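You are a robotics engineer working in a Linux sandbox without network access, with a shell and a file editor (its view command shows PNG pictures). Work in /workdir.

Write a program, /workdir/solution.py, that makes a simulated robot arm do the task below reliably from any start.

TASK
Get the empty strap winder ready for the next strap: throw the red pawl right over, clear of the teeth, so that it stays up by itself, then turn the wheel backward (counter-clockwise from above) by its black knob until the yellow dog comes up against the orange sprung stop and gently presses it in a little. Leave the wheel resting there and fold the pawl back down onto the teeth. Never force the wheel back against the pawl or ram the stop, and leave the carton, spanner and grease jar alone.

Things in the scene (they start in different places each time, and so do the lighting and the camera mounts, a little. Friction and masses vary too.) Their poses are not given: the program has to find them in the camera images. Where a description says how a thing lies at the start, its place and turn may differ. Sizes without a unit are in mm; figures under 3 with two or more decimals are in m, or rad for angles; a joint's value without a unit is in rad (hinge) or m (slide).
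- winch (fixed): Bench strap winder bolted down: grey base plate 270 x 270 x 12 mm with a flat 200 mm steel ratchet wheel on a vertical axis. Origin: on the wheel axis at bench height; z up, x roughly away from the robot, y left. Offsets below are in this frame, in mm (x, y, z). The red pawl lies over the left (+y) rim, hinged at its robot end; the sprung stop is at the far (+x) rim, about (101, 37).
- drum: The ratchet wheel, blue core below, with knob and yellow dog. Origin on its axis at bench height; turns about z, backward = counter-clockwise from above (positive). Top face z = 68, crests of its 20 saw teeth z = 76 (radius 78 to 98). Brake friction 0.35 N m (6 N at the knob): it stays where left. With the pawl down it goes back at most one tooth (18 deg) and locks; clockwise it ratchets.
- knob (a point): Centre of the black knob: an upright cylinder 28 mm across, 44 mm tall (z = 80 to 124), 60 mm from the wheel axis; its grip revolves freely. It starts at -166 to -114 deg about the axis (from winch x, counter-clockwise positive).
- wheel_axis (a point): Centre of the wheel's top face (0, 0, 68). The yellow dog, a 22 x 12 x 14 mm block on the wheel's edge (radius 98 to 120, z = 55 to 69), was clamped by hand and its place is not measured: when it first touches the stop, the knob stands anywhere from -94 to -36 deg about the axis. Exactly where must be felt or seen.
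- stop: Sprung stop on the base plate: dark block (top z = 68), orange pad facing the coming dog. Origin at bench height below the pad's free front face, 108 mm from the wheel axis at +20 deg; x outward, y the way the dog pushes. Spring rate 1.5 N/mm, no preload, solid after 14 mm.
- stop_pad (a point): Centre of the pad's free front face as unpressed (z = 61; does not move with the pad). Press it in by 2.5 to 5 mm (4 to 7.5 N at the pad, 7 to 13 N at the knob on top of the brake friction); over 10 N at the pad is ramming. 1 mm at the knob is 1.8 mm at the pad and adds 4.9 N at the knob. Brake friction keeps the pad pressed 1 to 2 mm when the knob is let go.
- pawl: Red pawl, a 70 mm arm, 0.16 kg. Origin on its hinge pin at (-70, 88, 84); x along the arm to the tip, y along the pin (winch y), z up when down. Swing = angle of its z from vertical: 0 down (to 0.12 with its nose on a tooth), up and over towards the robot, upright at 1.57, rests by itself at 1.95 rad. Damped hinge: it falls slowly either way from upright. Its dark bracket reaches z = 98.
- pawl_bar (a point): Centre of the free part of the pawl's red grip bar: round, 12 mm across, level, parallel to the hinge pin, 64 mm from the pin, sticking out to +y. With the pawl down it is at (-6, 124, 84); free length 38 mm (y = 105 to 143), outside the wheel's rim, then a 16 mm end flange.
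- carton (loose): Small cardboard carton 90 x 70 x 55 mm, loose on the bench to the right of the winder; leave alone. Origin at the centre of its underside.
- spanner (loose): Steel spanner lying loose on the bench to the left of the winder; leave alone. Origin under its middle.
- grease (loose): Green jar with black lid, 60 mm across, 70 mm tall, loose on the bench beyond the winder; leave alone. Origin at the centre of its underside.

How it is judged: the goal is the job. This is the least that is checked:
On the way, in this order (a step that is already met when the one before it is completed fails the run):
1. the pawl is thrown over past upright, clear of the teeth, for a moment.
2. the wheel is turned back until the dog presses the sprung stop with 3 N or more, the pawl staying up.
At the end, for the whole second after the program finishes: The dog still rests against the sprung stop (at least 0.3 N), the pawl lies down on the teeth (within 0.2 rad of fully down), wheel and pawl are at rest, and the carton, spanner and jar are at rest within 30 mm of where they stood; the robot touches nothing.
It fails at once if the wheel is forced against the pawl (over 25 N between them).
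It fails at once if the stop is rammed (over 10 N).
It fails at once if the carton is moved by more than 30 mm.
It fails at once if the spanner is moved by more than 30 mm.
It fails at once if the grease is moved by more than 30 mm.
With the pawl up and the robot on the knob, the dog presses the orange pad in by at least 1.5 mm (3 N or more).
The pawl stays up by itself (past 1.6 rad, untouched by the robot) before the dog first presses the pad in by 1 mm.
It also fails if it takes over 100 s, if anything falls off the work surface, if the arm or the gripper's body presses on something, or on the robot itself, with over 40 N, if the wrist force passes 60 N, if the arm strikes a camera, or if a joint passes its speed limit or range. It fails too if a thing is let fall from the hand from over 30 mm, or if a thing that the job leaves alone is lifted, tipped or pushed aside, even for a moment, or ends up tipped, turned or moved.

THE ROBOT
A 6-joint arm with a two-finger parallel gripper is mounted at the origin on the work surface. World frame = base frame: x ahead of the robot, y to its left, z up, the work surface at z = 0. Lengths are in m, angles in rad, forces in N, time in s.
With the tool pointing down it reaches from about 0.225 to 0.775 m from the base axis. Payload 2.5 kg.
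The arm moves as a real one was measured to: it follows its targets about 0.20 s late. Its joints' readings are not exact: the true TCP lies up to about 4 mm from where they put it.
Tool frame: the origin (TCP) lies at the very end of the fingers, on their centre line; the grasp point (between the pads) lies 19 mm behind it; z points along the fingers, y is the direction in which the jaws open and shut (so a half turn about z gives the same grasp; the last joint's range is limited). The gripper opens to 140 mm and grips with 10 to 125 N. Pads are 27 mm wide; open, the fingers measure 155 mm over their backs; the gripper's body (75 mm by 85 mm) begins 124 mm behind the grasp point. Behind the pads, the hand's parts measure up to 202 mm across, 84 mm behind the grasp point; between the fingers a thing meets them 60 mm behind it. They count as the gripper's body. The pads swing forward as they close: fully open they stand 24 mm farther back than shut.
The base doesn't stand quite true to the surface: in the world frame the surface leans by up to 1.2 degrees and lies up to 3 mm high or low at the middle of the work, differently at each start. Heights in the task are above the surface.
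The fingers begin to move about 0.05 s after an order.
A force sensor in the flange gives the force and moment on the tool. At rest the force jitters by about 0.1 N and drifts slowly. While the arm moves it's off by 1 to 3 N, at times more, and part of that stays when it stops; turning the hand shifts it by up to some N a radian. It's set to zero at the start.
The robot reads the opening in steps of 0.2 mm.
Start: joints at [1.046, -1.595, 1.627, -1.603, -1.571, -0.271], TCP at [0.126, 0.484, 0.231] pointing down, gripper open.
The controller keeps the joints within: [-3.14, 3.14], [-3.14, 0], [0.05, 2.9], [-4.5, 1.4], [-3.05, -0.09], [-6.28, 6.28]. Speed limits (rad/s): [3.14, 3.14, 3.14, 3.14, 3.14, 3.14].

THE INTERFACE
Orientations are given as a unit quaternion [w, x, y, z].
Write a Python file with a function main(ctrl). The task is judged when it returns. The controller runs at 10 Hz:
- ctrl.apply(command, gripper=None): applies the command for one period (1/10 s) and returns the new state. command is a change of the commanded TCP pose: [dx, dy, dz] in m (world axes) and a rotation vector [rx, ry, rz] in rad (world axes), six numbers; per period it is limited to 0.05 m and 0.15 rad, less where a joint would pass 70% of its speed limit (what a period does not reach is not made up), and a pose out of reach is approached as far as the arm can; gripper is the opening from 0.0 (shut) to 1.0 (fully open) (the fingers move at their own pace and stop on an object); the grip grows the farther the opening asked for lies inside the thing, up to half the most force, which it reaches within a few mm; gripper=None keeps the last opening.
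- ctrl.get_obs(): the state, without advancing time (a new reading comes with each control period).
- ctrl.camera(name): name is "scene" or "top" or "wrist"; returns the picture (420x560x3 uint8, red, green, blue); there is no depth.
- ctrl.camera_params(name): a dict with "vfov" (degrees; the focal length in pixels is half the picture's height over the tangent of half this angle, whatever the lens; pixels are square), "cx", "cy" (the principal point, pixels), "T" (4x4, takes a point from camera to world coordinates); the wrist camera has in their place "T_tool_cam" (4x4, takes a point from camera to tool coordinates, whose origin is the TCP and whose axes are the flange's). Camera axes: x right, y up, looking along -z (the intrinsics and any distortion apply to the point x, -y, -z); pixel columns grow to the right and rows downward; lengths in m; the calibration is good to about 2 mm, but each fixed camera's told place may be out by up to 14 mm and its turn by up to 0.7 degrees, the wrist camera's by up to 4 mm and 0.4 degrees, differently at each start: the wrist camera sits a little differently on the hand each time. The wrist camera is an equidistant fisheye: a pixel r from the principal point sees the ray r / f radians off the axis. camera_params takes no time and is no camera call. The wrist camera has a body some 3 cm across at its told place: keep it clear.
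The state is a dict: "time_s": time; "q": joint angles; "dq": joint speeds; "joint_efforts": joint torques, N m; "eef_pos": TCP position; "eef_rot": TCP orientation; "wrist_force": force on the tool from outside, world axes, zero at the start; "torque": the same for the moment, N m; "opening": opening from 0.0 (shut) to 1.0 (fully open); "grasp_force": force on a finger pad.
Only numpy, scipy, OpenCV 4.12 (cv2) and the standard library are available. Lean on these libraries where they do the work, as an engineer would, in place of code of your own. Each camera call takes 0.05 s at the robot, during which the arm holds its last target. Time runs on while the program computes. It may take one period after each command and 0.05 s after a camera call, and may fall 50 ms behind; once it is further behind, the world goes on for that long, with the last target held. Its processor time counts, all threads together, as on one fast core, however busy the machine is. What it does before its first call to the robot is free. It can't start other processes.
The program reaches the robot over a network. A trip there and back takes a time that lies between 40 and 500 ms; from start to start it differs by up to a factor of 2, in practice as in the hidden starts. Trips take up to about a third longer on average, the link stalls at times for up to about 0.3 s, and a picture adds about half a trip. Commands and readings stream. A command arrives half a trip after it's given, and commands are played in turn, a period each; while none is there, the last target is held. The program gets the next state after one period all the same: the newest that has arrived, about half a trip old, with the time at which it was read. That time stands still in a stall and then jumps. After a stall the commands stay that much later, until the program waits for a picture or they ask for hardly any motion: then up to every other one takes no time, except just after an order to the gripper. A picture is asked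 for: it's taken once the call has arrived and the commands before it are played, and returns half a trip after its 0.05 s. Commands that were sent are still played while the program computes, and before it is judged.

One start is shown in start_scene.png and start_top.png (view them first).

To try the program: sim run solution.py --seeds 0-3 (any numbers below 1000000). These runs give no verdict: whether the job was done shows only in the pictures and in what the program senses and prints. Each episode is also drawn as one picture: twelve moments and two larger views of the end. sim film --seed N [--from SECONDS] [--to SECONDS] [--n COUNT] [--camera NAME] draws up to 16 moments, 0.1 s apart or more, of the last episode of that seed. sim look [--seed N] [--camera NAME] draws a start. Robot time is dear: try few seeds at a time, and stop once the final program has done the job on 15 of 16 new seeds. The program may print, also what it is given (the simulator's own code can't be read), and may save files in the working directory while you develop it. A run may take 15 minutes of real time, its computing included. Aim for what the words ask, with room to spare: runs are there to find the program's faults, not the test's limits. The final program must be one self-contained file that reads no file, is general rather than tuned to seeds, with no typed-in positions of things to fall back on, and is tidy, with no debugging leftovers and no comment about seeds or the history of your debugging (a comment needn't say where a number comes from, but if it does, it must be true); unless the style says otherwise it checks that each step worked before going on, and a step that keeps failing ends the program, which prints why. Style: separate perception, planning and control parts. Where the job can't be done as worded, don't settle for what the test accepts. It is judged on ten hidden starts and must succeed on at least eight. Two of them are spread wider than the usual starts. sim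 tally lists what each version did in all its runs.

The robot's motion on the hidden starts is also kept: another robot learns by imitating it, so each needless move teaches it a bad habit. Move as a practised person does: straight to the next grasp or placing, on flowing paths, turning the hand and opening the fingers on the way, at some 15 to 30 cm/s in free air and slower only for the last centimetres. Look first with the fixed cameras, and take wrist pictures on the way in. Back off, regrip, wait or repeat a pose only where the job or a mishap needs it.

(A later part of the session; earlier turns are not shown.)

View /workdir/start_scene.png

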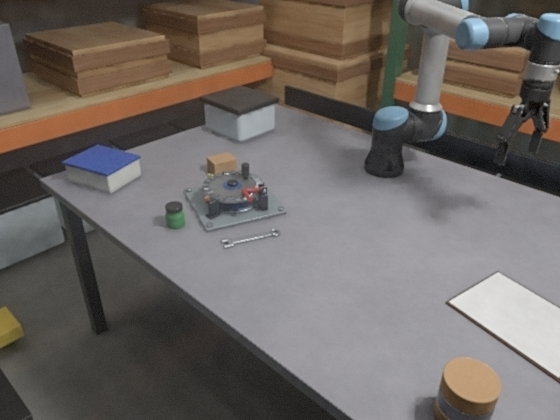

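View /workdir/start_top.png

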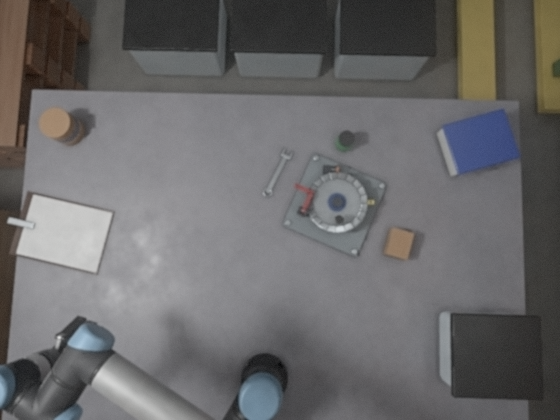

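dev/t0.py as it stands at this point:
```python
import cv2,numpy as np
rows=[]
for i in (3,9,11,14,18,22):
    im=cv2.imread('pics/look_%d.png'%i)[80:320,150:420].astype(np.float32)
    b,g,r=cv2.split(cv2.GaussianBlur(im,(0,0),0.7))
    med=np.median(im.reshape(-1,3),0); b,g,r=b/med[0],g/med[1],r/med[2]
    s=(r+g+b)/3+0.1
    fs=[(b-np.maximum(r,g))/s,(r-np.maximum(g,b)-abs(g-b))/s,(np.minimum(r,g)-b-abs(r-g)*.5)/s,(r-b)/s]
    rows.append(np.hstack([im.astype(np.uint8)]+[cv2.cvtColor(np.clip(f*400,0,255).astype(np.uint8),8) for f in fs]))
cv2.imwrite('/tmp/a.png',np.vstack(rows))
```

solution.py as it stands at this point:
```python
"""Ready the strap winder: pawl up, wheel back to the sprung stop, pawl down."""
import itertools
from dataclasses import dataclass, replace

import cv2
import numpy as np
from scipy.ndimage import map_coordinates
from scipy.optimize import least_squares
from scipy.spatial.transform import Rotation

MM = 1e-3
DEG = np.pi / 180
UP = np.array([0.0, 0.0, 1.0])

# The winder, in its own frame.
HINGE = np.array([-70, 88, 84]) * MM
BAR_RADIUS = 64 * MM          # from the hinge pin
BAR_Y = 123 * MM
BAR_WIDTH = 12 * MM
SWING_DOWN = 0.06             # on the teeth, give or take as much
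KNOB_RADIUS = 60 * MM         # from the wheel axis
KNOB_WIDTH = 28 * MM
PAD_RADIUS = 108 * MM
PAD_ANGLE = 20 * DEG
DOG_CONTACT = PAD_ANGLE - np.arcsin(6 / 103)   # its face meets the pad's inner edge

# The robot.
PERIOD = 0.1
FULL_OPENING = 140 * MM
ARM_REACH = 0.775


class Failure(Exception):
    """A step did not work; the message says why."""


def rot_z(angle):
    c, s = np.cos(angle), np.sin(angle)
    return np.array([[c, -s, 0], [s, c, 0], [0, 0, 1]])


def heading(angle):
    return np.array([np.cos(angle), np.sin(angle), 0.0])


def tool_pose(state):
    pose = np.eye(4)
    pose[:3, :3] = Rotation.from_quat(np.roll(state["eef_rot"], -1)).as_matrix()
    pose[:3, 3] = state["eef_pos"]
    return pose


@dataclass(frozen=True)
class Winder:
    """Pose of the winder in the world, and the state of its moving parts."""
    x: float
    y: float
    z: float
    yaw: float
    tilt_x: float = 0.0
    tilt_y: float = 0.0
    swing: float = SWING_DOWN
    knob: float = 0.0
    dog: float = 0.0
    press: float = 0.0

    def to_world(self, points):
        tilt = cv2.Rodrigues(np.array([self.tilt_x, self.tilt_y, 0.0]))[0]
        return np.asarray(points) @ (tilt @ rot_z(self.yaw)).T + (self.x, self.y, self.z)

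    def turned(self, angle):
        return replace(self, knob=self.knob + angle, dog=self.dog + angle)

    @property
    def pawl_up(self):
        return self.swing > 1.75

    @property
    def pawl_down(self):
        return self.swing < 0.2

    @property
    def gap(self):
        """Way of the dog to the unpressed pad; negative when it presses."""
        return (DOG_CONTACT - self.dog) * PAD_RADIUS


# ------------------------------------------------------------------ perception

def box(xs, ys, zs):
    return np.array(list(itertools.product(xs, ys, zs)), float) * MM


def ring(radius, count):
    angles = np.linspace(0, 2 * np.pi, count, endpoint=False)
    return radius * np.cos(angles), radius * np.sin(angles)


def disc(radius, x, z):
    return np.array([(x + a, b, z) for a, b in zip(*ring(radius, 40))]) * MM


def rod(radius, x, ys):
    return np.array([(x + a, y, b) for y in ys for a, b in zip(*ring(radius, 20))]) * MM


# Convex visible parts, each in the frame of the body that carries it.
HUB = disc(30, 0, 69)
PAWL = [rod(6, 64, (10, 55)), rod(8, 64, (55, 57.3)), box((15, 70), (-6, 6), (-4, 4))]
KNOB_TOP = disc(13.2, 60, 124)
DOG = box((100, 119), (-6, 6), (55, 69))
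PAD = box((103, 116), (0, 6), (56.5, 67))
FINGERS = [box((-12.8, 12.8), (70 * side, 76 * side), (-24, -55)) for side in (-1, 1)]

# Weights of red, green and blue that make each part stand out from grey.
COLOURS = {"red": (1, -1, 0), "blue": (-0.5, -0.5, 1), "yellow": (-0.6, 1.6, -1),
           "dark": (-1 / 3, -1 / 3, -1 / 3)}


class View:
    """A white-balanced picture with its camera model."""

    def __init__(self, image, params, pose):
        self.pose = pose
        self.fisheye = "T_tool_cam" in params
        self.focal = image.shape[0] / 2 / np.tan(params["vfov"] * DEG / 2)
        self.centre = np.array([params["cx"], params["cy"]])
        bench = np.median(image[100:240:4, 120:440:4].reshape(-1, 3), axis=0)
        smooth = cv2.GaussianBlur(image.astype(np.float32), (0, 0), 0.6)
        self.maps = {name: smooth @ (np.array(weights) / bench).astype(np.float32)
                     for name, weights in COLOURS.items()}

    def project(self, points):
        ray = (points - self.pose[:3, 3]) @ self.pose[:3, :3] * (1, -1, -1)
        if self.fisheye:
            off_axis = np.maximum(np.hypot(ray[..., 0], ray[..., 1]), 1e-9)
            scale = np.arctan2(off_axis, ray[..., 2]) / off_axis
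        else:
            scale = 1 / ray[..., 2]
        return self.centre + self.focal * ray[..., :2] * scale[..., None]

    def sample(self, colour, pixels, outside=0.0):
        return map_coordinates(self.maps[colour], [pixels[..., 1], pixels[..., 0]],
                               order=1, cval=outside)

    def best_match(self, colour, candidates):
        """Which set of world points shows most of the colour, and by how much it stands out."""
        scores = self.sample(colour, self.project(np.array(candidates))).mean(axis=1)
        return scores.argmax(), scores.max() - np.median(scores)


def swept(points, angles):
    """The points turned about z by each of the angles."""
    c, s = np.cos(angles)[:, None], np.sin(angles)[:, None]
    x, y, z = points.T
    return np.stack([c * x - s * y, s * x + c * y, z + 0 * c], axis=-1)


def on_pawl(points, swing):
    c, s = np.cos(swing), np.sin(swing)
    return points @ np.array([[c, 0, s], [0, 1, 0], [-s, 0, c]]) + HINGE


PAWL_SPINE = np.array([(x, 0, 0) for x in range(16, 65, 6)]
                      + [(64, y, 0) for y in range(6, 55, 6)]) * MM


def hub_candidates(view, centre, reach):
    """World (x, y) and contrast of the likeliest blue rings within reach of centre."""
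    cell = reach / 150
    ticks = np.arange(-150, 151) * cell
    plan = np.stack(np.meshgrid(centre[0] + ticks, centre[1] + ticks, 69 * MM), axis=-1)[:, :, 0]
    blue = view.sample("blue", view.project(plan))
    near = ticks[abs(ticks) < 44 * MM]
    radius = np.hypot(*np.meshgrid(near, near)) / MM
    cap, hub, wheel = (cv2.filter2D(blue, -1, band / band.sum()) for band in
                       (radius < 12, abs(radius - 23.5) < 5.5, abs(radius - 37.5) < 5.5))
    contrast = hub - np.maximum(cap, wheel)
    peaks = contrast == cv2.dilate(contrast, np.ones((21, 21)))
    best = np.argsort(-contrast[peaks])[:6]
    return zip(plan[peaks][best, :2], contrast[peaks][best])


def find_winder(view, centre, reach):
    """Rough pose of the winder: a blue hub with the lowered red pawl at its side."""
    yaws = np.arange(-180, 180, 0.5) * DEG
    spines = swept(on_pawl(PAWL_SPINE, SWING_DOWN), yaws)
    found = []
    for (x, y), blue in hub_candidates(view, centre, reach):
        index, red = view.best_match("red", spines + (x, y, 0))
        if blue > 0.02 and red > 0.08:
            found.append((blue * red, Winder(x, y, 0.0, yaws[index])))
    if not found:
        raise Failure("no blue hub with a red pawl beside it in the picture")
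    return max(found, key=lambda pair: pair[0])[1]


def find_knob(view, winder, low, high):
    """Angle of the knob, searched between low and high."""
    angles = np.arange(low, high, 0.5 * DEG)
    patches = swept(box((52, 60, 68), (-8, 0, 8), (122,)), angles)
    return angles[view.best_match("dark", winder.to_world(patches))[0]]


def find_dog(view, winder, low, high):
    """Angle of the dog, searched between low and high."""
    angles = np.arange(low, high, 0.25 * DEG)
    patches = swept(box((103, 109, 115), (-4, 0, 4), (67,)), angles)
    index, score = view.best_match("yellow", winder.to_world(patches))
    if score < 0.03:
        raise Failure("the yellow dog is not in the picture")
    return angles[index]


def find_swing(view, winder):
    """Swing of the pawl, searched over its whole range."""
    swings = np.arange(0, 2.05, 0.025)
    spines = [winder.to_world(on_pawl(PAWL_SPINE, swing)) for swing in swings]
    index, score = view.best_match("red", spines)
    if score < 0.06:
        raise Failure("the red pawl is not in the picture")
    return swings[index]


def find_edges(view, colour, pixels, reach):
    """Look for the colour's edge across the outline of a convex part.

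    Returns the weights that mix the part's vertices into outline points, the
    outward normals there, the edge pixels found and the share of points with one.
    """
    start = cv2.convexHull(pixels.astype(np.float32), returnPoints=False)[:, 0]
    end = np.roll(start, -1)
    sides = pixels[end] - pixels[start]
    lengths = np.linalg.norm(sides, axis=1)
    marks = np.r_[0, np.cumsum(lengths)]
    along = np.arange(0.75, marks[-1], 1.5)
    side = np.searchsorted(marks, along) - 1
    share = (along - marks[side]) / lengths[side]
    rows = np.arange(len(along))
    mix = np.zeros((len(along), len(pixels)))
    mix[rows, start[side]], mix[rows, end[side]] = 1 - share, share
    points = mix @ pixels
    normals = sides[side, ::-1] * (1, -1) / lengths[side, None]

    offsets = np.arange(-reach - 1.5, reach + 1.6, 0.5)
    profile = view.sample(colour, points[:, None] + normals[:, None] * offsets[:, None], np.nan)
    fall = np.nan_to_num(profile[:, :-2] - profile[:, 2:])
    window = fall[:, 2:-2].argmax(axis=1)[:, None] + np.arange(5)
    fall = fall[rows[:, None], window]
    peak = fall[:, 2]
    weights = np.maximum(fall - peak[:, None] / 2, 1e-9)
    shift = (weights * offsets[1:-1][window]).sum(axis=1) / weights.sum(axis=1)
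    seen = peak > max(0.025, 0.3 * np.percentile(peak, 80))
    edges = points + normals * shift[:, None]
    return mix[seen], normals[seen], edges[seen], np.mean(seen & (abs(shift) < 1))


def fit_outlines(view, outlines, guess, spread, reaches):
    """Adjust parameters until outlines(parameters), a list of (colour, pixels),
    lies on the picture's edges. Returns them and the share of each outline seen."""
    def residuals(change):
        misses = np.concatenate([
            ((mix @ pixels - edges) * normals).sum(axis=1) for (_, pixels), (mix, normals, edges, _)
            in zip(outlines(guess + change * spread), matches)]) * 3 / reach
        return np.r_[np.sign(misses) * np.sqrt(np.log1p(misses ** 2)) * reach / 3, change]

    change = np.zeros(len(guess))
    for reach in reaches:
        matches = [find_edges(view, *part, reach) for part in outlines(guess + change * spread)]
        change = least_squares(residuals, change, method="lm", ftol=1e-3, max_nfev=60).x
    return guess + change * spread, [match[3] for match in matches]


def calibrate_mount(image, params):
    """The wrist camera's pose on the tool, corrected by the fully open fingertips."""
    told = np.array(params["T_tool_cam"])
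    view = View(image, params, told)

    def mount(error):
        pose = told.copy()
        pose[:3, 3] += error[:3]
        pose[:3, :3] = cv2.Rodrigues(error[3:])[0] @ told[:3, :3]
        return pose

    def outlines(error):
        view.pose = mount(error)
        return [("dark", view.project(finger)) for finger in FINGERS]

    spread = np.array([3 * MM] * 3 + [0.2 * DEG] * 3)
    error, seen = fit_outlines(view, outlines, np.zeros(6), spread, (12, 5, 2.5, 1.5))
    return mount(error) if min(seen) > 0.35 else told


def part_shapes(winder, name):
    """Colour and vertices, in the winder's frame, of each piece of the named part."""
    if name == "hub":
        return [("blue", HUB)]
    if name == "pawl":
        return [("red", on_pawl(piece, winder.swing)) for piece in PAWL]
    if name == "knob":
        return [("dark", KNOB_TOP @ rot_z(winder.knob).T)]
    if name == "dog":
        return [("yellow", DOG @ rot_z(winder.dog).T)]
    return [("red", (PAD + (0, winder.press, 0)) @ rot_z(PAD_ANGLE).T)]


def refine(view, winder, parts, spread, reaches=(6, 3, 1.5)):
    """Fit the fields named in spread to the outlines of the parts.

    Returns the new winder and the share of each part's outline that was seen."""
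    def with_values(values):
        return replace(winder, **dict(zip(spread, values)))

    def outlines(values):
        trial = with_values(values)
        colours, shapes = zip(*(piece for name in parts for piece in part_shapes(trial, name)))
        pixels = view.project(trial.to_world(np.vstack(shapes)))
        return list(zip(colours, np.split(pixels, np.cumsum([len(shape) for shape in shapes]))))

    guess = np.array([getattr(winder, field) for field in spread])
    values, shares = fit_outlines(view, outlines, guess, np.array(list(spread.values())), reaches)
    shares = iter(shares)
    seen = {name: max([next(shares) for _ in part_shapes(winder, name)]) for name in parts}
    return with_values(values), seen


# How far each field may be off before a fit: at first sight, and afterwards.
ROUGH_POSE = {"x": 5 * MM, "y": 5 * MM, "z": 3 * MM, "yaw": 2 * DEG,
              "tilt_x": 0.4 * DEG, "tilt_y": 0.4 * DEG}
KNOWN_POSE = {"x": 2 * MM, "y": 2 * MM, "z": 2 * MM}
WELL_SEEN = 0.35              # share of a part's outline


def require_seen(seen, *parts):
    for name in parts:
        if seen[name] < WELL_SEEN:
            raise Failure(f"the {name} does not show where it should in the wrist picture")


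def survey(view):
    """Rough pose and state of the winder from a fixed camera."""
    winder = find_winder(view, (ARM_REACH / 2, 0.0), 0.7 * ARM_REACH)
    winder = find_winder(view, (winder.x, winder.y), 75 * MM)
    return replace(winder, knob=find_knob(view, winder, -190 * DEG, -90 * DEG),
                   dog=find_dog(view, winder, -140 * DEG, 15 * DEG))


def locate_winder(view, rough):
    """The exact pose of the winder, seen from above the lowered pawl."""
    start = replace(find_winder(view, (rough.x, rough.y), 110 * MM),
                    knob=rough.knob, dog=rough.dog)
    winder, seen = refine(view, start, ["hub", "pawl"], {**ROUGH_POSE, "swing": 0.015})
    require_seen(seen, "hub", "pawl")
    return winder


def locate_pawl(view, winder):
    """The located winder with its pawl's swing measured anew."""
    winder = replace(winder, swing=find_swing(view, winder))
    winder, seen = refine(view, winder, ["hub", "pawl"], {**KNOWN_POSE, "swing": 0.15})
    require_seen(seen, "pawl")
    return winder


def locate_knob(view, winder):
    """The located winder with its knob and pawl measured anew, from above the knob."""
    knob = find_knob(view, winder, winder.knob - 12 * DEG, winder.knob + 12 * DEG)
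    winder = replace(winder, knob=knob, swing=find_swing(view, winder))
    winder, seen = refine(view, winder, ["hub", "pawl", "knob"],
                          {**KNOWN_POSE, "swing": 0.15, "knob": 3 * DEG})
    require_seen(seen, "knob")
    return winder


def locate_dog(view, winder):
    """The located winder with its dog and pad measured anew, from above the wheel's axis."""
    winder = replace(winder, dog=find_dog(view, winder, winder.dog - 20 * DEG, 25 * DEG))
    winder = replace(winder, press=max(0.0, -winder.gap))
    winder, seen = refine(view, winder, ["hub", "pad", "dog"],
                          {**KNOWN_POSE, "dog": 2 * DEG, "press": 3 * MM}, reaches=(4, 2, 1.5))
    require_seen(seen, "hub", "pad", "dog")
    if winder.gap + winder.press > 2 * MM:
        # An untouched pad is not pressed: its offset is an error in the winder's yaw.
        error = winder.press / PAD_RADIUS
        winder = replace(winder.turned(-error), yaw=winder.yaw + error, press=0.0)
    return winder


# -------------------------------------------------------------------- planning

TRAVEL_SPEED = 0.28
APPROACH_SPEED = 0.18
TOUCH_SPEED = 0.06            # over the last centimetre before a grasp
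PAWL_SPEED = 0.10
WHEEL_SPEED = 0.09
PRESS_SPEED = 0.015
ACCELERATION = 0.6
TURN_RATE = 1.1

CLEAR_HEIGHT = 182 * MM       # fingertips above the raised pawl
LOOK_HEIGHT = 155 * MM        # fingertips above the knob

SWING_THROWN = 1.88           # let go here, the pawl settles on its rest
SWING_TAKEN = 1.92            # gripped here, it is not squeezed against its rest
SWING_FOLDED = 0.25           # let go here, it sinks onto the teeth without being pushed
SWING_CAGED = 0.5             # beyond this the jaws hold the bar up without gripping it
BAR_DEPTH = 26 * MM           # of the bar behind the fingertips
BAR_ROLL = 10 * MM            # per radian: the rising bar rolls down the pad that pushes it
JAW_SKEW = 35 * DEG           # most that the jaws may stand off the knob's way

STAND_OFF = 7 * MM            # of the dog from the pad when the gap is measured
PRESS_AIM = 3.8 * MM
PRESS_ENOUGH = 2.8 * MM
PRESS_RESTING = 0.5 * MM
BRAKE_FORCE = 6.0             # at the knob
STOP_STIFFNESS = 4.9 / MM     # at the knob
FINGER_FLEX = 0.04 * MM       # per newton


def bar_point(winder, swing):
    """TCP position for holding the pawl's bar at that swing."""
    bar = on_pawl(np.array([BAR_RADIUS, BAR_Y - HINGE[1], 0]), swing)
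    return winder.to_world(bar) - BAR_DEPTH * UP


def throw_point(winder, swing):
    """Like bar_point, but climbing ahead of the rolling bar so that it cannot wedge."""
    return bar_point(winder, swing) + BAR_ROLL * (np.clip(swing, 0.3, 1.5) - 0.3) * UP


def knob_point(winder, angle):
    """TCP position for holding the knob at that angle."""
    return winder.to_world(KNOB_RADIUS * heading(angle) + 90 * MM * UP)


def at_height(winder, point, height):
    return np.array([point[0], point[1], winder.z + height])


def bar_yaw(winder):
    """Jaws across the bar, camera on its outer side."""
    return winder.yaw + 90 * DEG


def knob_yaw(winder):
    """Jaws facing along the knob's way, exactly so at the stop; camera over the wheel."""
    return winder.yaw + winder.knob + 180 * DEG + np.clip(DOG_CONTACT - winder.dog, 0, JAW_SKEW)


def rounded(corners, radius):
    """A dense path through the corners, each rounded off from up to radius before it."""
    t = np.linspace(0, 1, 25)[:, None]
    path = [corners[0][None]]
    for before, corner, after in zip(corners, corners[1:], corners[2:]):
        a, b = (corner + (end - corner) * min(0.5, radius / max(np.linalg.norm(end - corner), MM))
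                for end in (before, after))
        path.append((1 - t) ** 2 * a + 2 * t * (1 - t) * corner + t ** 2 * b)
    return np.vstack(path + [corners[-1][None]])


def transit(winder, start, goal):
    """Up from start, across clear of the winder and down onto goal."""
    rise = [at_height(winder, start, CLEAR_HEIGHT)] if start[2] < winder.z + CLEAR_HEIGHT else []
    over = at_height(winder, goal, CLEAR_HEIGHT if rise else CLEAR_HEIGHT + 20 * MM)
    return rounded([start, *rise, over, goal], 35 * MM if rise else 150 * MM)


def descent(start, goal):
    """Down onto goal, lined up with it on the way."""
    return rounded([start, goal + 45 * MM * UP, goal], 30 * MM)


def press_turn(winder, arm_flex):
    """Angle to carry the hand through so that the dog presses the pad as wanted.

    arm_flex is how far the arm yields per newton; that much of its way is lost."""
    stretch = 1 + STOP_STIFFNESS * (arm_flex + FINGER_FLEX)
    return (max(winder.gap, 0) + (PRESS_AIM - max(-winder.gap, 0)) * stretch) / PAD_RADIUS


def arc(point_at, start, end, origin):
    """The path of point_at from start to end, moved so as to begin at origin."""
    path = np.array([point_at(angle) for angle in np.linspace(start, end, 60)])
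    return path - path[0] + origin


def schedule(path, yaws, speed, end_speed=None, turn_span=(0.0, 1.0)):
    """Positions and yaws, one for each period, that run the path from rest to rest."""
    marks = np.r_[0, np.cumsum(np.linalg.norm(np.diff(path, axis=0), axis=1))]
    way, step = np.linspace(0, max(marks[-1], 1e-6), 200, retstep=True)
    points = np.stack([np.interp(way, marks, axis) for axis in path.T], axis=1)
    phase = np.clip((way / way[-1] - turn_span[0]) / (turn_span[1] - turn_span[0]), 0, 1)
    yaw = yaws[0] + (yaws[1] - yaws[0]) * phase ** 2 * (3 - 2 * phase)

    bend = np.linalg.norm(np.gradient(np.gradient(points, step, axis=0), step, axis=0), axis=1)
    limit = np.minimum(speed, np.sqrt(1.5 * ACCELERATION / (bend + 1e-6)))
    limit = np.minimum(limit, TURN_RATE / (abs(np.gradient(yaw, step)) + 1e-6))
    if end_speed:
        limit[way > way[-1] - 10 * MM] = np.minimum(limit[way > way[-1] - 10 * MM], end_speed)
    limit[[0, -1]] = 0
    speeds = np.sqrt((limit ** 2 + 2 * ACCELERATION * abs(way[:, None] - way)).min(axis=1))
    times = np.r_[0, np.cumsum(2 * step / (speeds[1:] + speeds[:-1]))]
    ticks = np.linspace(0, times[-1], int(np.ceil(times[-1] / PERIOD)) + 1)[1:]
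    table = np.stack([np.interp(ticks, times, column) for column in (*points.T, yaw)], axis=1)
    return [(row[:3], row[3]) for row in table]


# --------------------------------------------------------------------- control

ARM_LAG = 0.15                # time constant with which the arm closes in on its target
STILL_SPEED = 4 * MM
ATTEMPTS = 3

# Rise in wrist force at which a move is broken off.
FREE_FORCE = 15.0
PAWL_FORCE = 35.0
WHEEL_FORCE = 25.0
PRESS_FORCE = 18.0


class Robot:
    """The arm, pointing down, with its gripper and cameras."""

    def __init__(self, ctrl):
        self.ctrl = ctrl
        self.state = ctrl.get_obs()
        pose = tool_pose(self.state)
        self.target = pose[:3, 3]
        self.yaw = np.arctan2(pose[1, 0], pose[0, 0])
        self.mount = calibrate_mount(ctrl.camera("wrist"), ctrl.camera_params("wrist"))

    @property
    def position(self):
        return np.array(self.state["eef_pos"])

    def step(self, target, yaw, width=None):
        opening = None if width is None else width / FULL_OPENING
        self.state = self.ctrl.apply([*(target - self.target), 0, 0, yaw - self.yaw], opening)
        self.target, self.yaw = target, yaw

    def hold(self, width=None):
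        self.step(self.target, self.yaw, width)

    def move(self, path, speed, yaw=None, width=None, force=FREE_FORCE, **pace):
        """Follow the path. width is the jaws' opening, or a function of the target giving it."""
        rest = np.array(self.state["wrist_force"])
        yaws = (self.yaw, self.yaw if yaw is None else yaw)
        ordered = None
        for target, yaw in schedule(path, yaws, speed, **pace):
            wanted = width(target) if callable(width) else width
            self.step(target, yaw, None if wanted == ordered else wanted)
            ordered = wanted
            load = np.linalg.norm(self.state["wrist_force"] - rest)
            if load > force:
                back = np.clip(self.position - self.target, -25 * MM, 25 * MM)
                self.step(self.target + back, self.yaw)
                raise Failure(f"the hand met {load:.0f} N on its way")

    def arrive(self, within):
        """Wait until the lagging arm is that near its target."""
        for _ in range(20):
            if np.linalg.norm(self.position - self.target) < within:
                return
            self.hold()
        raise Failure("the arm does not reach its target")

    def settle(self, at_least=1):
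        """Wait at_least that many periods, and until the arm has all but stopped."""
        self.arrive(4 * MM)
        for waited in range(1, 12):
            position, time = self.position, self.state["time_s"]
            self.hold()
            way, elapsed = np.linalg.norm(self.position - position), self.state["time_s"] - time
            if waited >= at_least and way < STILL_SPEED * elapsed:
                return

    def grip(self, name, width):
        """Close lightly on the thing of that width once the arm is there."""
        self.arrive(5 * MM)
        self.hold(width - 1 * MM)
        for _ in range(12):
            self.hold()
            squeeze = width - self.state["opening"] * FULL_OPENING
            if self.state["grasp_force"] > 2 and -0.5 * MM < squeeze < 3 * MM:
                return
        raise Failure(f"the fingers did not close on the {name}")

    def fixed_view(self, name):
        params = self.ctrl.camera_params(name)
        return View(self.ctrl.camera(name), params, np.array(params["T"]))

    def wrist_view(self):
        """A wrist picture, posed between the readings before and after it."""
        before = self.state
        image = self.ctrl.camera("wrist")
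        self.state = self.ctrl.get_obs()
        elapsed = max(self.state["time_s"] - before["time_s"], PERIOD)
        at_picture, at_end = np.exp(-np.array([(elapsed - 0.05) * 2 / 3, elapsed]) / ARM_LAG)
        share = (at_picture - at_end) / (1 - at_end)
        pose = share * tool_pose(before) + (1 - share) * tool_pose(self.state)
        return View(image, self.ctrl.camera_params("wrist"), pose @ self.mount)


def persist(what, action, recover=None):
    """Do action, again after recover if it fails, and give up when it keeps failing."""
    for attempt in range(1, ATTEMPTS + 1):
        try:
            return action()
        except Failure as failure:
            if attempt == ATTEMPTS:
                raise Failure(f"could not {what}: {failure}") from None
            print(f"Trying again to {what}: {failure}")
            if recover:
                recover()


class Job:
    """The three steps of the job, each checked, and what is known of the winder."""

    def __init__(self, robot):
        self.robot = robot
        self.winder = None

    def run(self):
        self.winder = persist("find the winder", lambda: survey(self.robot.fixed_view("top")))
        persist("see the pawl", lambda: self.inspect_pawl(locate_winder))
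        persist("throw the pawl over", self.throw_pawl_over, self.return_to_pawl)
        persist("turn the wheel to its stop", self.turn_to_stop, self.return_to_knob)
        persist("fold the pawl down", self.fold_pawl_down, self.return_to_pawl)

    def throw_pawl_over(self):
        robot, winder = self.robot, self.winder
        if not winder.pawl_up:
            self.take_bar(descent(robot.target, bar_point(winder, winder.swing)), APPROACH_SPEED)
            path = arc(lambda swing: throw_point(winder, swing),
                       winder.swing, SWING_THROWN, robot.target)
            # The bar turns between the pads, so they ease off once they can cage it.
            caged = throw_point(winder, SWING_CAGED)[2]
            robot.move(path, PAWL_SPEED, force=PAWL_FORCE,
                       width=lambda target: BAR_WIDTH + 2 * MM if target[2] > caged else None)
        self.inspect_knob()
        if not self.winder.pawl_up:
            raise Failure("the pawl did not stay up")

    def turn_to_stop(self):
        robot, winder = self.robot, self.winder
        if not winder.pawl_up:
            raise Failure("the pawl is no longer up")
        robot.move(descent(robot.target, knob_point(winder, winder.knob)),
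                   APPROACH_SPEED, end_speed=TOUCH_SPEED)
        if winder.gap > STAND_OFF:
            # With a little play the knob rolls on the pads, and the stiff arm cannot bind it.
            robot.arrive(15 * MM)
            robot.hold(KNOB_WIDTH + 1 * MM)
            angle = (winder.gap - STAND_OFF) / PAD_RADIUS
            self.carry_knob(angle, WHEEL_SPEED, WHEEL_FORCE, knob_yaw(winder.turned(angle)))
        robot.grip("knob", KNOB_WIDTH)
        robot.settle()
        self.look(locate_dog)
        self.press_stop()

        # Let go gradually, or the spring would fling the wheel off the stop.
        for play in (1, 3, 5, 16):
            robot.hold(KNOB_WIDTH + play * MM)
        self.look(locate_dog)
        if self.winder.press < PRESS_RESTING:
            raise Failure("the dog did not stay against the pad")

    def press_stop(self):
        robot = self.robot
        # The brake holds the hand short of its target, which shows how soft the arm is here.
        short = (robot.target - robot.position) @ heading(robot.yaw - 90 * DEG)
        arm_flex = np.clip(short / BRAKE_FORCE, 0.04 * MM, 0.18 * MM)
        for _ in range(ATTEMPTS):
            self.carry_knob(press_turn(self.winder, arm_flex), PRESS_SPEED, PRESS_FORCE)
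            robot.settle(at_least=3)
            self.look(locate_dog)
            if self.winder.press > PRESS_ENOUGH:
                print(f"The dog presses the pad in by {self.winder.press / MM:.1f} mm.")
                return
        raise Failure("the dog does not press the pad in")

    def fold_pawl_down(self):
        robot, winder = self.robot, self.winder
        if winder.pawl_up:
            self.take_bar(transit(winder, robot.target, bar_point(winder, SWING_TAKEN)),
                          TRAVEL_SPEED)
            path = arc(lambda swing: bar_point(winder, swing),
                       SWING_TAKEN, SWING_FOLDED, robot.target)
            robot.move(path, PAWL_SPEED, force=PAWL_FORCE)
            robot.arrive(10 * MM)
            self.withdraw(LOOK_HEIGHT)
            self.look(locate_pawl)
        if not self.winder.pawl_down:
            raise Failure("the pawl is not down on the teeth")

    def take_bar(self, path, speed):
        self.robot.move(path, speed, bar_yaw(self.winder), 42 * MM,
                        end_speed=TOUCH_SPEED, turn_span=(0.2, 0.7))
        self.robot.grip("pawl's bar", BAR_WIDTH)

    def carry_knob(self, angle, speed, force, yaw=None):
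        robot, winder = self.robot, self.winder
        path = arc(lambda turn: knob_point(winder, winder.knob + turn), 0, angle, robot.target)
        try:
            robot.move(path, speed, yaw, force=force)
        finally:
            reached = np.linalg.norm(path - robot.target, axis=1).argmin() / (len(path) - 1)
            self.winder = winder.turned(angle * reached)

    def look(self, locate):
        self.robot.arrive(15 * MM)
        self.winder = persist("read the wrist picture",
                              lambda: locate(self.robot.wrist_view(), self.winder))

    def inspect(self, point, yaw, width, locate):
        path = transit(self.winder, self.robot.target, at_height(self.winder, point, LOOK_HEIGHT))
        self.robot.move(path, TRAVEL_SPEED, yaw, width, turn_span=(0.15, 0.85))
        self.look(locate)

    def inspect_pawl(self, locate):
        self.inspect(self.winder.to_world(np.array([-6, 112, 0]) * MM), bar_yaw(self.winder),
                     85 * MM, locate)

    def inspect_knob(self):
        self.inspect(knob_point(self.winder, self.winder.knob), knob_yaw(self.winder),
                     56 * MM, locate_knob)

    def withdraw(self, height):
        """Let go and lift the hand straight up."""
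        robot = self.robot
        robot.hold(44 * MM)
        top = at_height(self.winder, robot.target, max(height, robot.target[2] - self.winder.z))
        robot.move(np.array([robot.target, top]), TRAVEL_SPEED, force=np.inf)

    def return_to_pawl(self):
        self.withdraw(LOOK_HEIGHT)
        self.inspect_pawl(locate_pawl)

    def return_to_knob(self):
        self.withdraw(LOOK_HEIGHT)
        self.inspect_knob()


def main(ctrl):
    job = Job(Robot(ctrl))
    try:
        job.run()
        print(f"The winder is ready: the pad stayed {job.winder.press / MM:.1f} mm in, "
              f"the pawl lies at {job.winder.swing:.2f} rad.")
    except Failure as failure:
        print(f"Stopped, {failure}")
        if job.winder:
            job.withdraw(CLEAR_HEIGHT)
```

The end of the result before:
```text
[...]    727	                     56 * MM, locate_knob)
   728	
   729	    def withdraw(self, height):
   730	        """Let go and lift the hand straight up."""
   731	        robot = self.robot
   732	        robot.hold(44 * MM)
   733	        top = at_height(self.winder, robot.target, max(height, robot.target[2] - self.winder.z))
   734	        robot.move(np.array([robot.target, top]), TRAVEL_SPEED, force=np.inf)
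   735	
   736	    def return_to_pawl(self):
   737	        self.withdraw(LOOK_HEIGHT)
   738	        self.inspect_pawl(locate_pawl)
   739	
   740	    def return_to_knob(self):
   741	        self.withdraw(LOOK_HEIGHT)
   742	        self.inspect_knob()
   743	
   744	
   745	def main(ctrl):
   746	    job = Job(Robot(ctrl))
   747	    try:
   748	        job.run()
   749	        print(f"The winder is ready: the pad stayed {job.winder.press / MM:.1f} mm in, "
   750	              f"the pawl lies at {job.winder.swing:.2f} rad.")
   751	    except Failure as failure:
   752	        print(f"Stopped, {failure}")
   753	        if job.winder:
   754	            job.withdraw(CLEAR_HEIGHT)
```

```bash
cd /workdir; python3 - <<'E'
s=open('solution.py').read()
def rep(a,b,n=1):
    global s
    assert s.count(a)==n,(a,s.count(a))
    s=s.replace(a,b)
rep("WELL_SEEN = 0.35              # share of a part's outline\n","")
rep('''-1 / 3, -1 / 3)}
''','''-1 / 3, -1 / 3)}
WELL_SEEN = 0.35              # share of a part's outline
''')
rep("min(seen) > 0.35","min(seen) > WELL_SEEN")
rep("self.arrive(4 * MM)","self.arrive(6 * MM)")
open('solution.py','w').write(s)
E
sim run solution.py --seeds 100-105
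```

```text
seed 100: ran (20.01 s)
  peaks (forces smoothed over 0.04 s; joint_speed as a share of its limit): {'wrist_N': 17.14, 'joint_speed': 0.31}
  printed:
    The dog presses the pad in by 3.5 mm.
    The winder is ready: the pad stayed 2.1 mm in, the pawl lies at 0.01 rad.
seed 101: ran (20.02 s)
  peaks (forces smoothed over 0.04 s; joint_speed as a share of its limit): {'wrist_N': 18.0, 'joint_speed': 0.39}
  printed:
    The dog presses the pad in by 3.4 mm.
    The winder is ready: the pad stayed 2.2 mm in, the pawl lies at 0.03 rad.
seed 102: ran (19.79 s)
  peaks (forces smoothed over 0.04 s; joint_speed as a share of its limit): {'wrist_N': 18.49, 'joint_speed': 0.39}
  printed:
    The dog presses the pad in by 3.7 mm.
    The winder is ready: the pad stayed 2.3 mm in, the pawl lies at 0.13 rad.
seed 103: ran (19.77 s)
  peaks (forces smoothed over 0.04 s; joint_speed as a share of its limit): {'wrist_N': 18.33, 'joint_speed': 0.4}
  printed:
    The dog presses the pad in by 3.6 mm.
    The winder is ready: the pad stayed 2.4 mm in, the pawl lies at 0.10 rad.
seed 104: ran (20.14 s)
  peaks (forces smoothed over 0.04 s; joint_speed as a share of its limit): {'wrist_N': 17.34, 'joint_speed': 0.32}
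  printed:
    The dog presses the pad in by 3.6 mm.
    The winder is ready: the pad stayed 2.2 mm in, the pawl lies at 0.11 rad.
seed 105: ran (20.47 s)
  peaks (forces smoothed over 0.04 s; joint_speed as a share of its limit): {'wrist_N': 18.5, 'joint_speed': 0.44}
  printed:
    The dog presses the pad in by 3.6 mm.
    The winder is ready: the pad stayed 2.3 mm in, the pawl lies at 0.10 rad.
seed 100 drawn, picture: /workdir/pics/film_25_100.png
seed 101 drawn, picture: /workdir/pics/film_25_101.png
seed 102 drawn, picture: /workdir/pics/film_25_102.png
seed 103 drawn, picture: /workdir/pics/film_25_103.png
seed 104 drawn, picture: /workdir/pics/film_25_104.png
seed 105 drawn, picture: /workdir/pics/film_25_105.png
6 run
```

```bash
cd /workdir; sim film --seed 102 --from 3.5 --to 19.5 --n 16 --camera wrist; ls -t pics | head -1; cp pics/$(ls -t pics | head -1) /tmp/b.png
```

View /tmp/b.png

```text
picture: /workdir/pics/part_0_102.png
part_0_102.png
```

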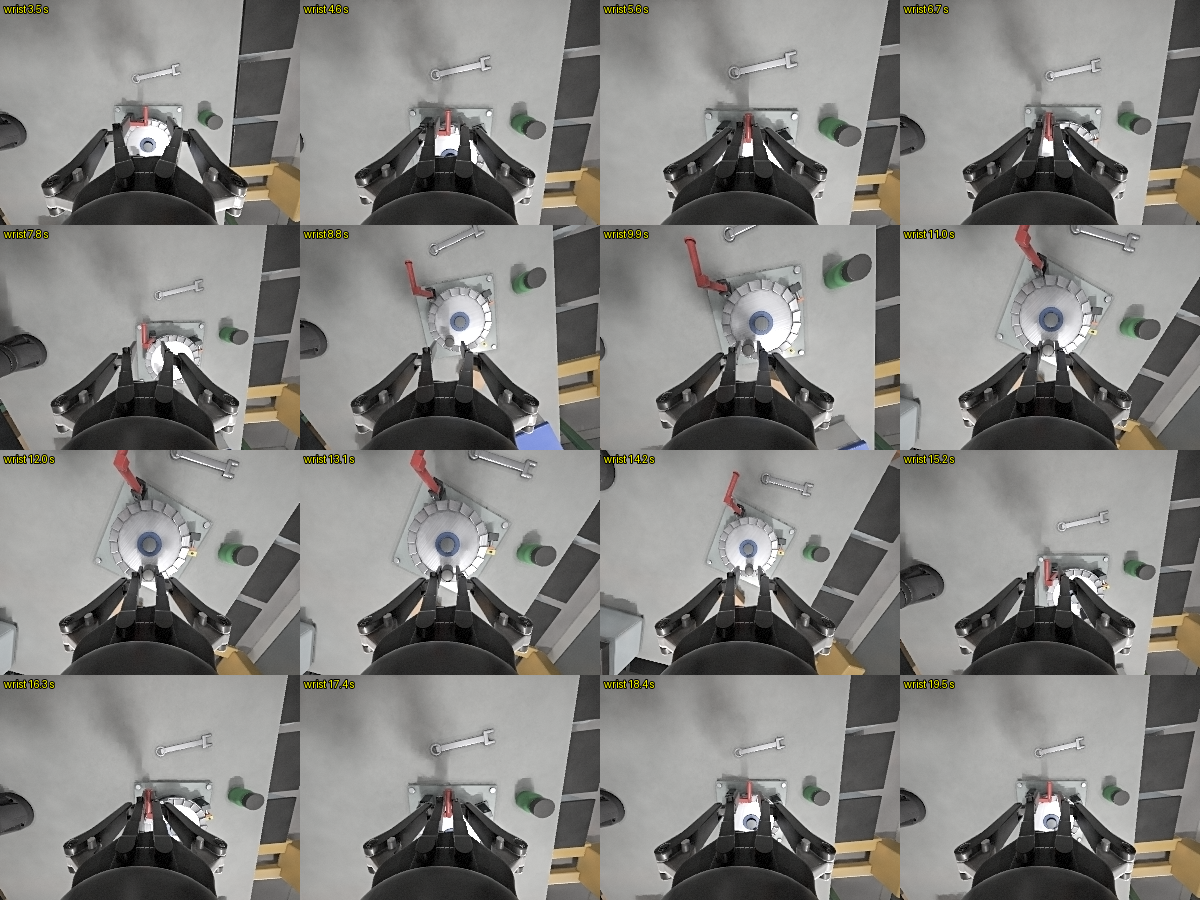

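```bash
cd /workdir; sim run solution.py --seeds 106-110 | grep -v drawn; sim run solution.py --seeds 111-115 | grep -v drawn; sim tally; python3 -c "
import cv2,glob,numpy as np
fs=[sorted(glob.glob('pics/film_*_%d.png'%s))[-1] for s in range(100,116)]
T=[]
for s,f in zip(range(100,116),fs):
    im=cv2.imread(f); a=im[0:225,0:300][50:170,60:220]; b=im[450:675,900:1200][50:170,60:220]; w=im[675:,0:600][190:310,220:380]
    t=cv2.resize(np.hstack([a,b,w]),None,fx=1.8,fy=1.8,interpolation=cv2.INTER_CUBIC); cv2.putText(t,str(s),(3,16),0,.6,(0,255,255),2); T.append(t)
cv2.imwrite('/tmp/a.png',np.vstack([np.hstack(T[i:i+2]) for i in range(0,16,2)]))"
```

View /tmp/a.png

```text
seed 106: ran (20.22 s)
  peaks (forces smoothed over 0.04 s; joint_speed as a share of its limit): {'wrist_N': 18.68, 'joint_speed': 0.41}
  printed:
    The dog presses the pad in by 3.3 mm.
    The winder is ready: the pad stayed 2.3 mm in, the pawl lies at 0.13 rad.
seed 107: ran (20.68 s, 0.06 s of it while the program computed)
  peaks (forces smoothed over 0.04 s; joint_speed as a share of its limit): {'wrist_N': 16.26, 'joint_speed': 0.36}
  printed:
    The dog presses the pad in by 3.7 mm.
    The winder is ready: the pad stayed 2.6 mm in, the pawl lies at 0.07 rad.
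seed 108: ran (19.44 s, 0.06 s of it while the program computed)
  peaks (forces smoothed over 0.04 s; joint_speed as a share of its limit): {'wrist_N': 20.33, 'joint_speed': 0.43}
  printed:
    The dog presses the pad in by 3.5 mm.
    The winder is ready: the pad stayed 2.1 mm in, the pawl lies at 0.10 rad.
seed 109: ran (19.92 s, 0.05 s of it while the program computed)
  peaks (forces smoothed over 0.04 s; joint_speed as a share of its limit): {'wrist_N': 18.87, 'joint_speed': 0.44}
  printed:
    The dog presses the pad in by 3.6 mm.
    The winder is ready: the pad stayed 2.0 mm in, the pawl lies at 0.09 rad.
seed 110: ran (18.38 s)
  peaks (forces smoothed over 0.04 s; joint_speed as a share of its limit): {'wrist_N': 19.59, 'joint_speed': 0.32}
  printed:
    The dog presses the pad in by 3.3 mm.
    The winder is ready: the pad stayed 1.9 mm in, the pawl lies at 0.13 rad.
5 run
seed 111: ran (21.02 s, 0.06 s of it while the program computed)
  peaks (forces smoothed over 0.04 s; joint_speed as a share of its limit): {'wrist_N': 17.72, 'joint_speed': 0.41}
  printed:
    The dog presses the pad in by 3.5 mm.
    The winder is ready: the pad stayed 2.3 mm in, the pawl lies at 0.11 rad.
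seed 112: ran (18.96 s)
  peaks (forces smoothed over 0.04 s; joint_speed as a share of its limit): {'wrist_N': 21.45, 'joint_speed': 0.43}
  printed:
    The dog presses the pad in by 3.8 mm.
    The winder is ready: the pad stayed 2.1 mm in, the pawl lies at 0.11 rad.
seed 113: ran (18.35 s, 0.05 s of it while the program computed)
  peaks (forces smoothed over 0.04 s; joint_speed as a share of its limit): {'wrist_N': 18.67, 'joint_speed': 0.43}
  printed:
    The dog presses the pad in by 3.6 mm.
    The winder is ready: the pad stayed 2.2 mm in, the pawl lies at 0.08 rad.
seed 114: ran (19.89 s, 0.05 s of it while the program computed)
  peaks (forces smoothed over 0.04 s; joint_speed as a share of its limit): {'wrist_N': 18.79, 'joint_speed': 0.28}
  printed:
    The dog presses the pad in by 3.3 mm.
    The winder is ready: the pad stayed 1.6 mm in, the pawl lies at 0.05 rad.
seed 115: ran (19.43 s)
  peaks (forces smoothed over 0.04 s; joint_speed as a share of its limit): {'wrist_N': 19.61, 'joint_speed': 0.42}
  printed:
    The dog presses the pad in by 3.8 mm.
    The winder is ready: the pad stayed 2.6 mm in, the pawl lies at 0.08 rad.
5 run
version 1, dev/probe0.py: 2 runs, on seeds 0-1; peak wrist force 0 N, highest fall 0 mm, largest shift of a thing to be left alone 0 mm
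version 2, dev/probe1.py: 3 runs, on seeds 0-2; peak wrist force 1 N, highest fall 0 mm, largest shift of a thing to be left alone 0 mm
version 3, dev/probe2.py: 2 runs, on seeds 3-4; peak wrist force 1 N, highest fall 0 mm, largest shift of a thing to be left alone 0 mm
version 4, dev/probe3.py: 1 runs, on seeds 0; peak wrist force 27 N, highest fall 0 mm, largest shift of a thing to be left alone 0 mm
version 5, dev/run.py: 3 runs, on seeds 1-3; peak wrist force 53 N, highest fall 0 mm, largest shift of a thing to be left alone 0 mm
version 6, dev/run.py: 2 runs, on seeds 1,3; peak wrist force 18 N, highest fall 0 mm, largest shift of a thing to be left alone 0 mm
version 7, dev/run.py: 5 runs, on seeds 5-9; peak wrist force 21 N, highest fall 0 mm, largest shift of a thing to be left alone 0 mm
version 8, dev/fault.py: 1 runs, on seeds 15; peak wrist force 20 N, highest fall 0 mm, largest shift of a thing to be left alone 0 mm
version 9, solution.py as it stands: 16 runs, on seeds 100-115; peak wrist force 21 N, highest fall 0 mm, largest shift of a thing to be left alone 0 mm
```

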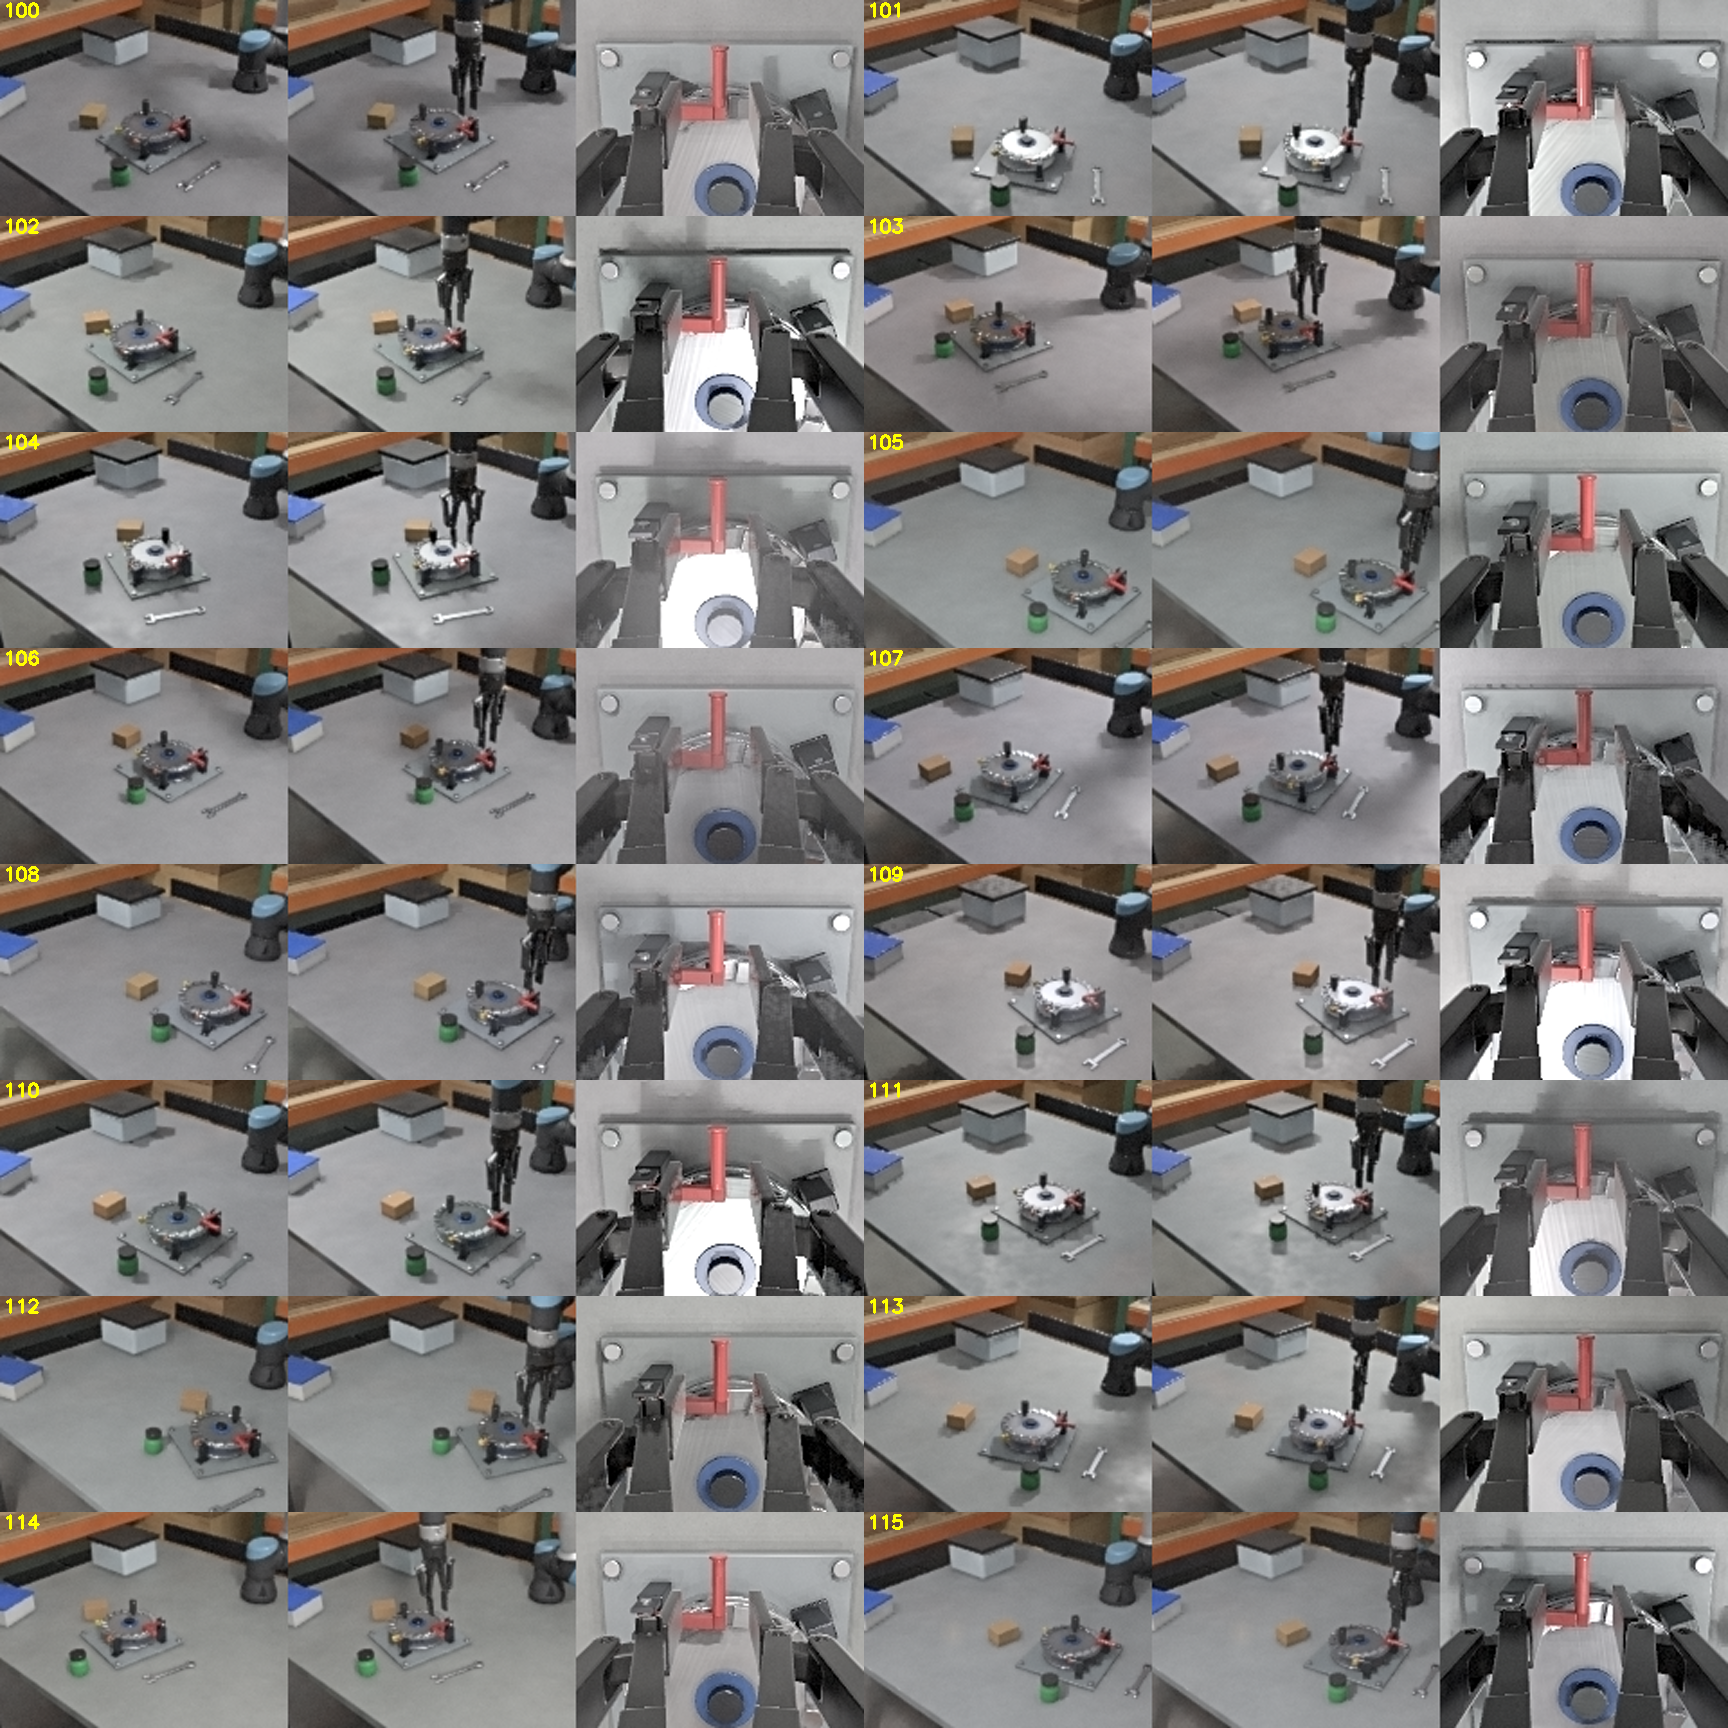

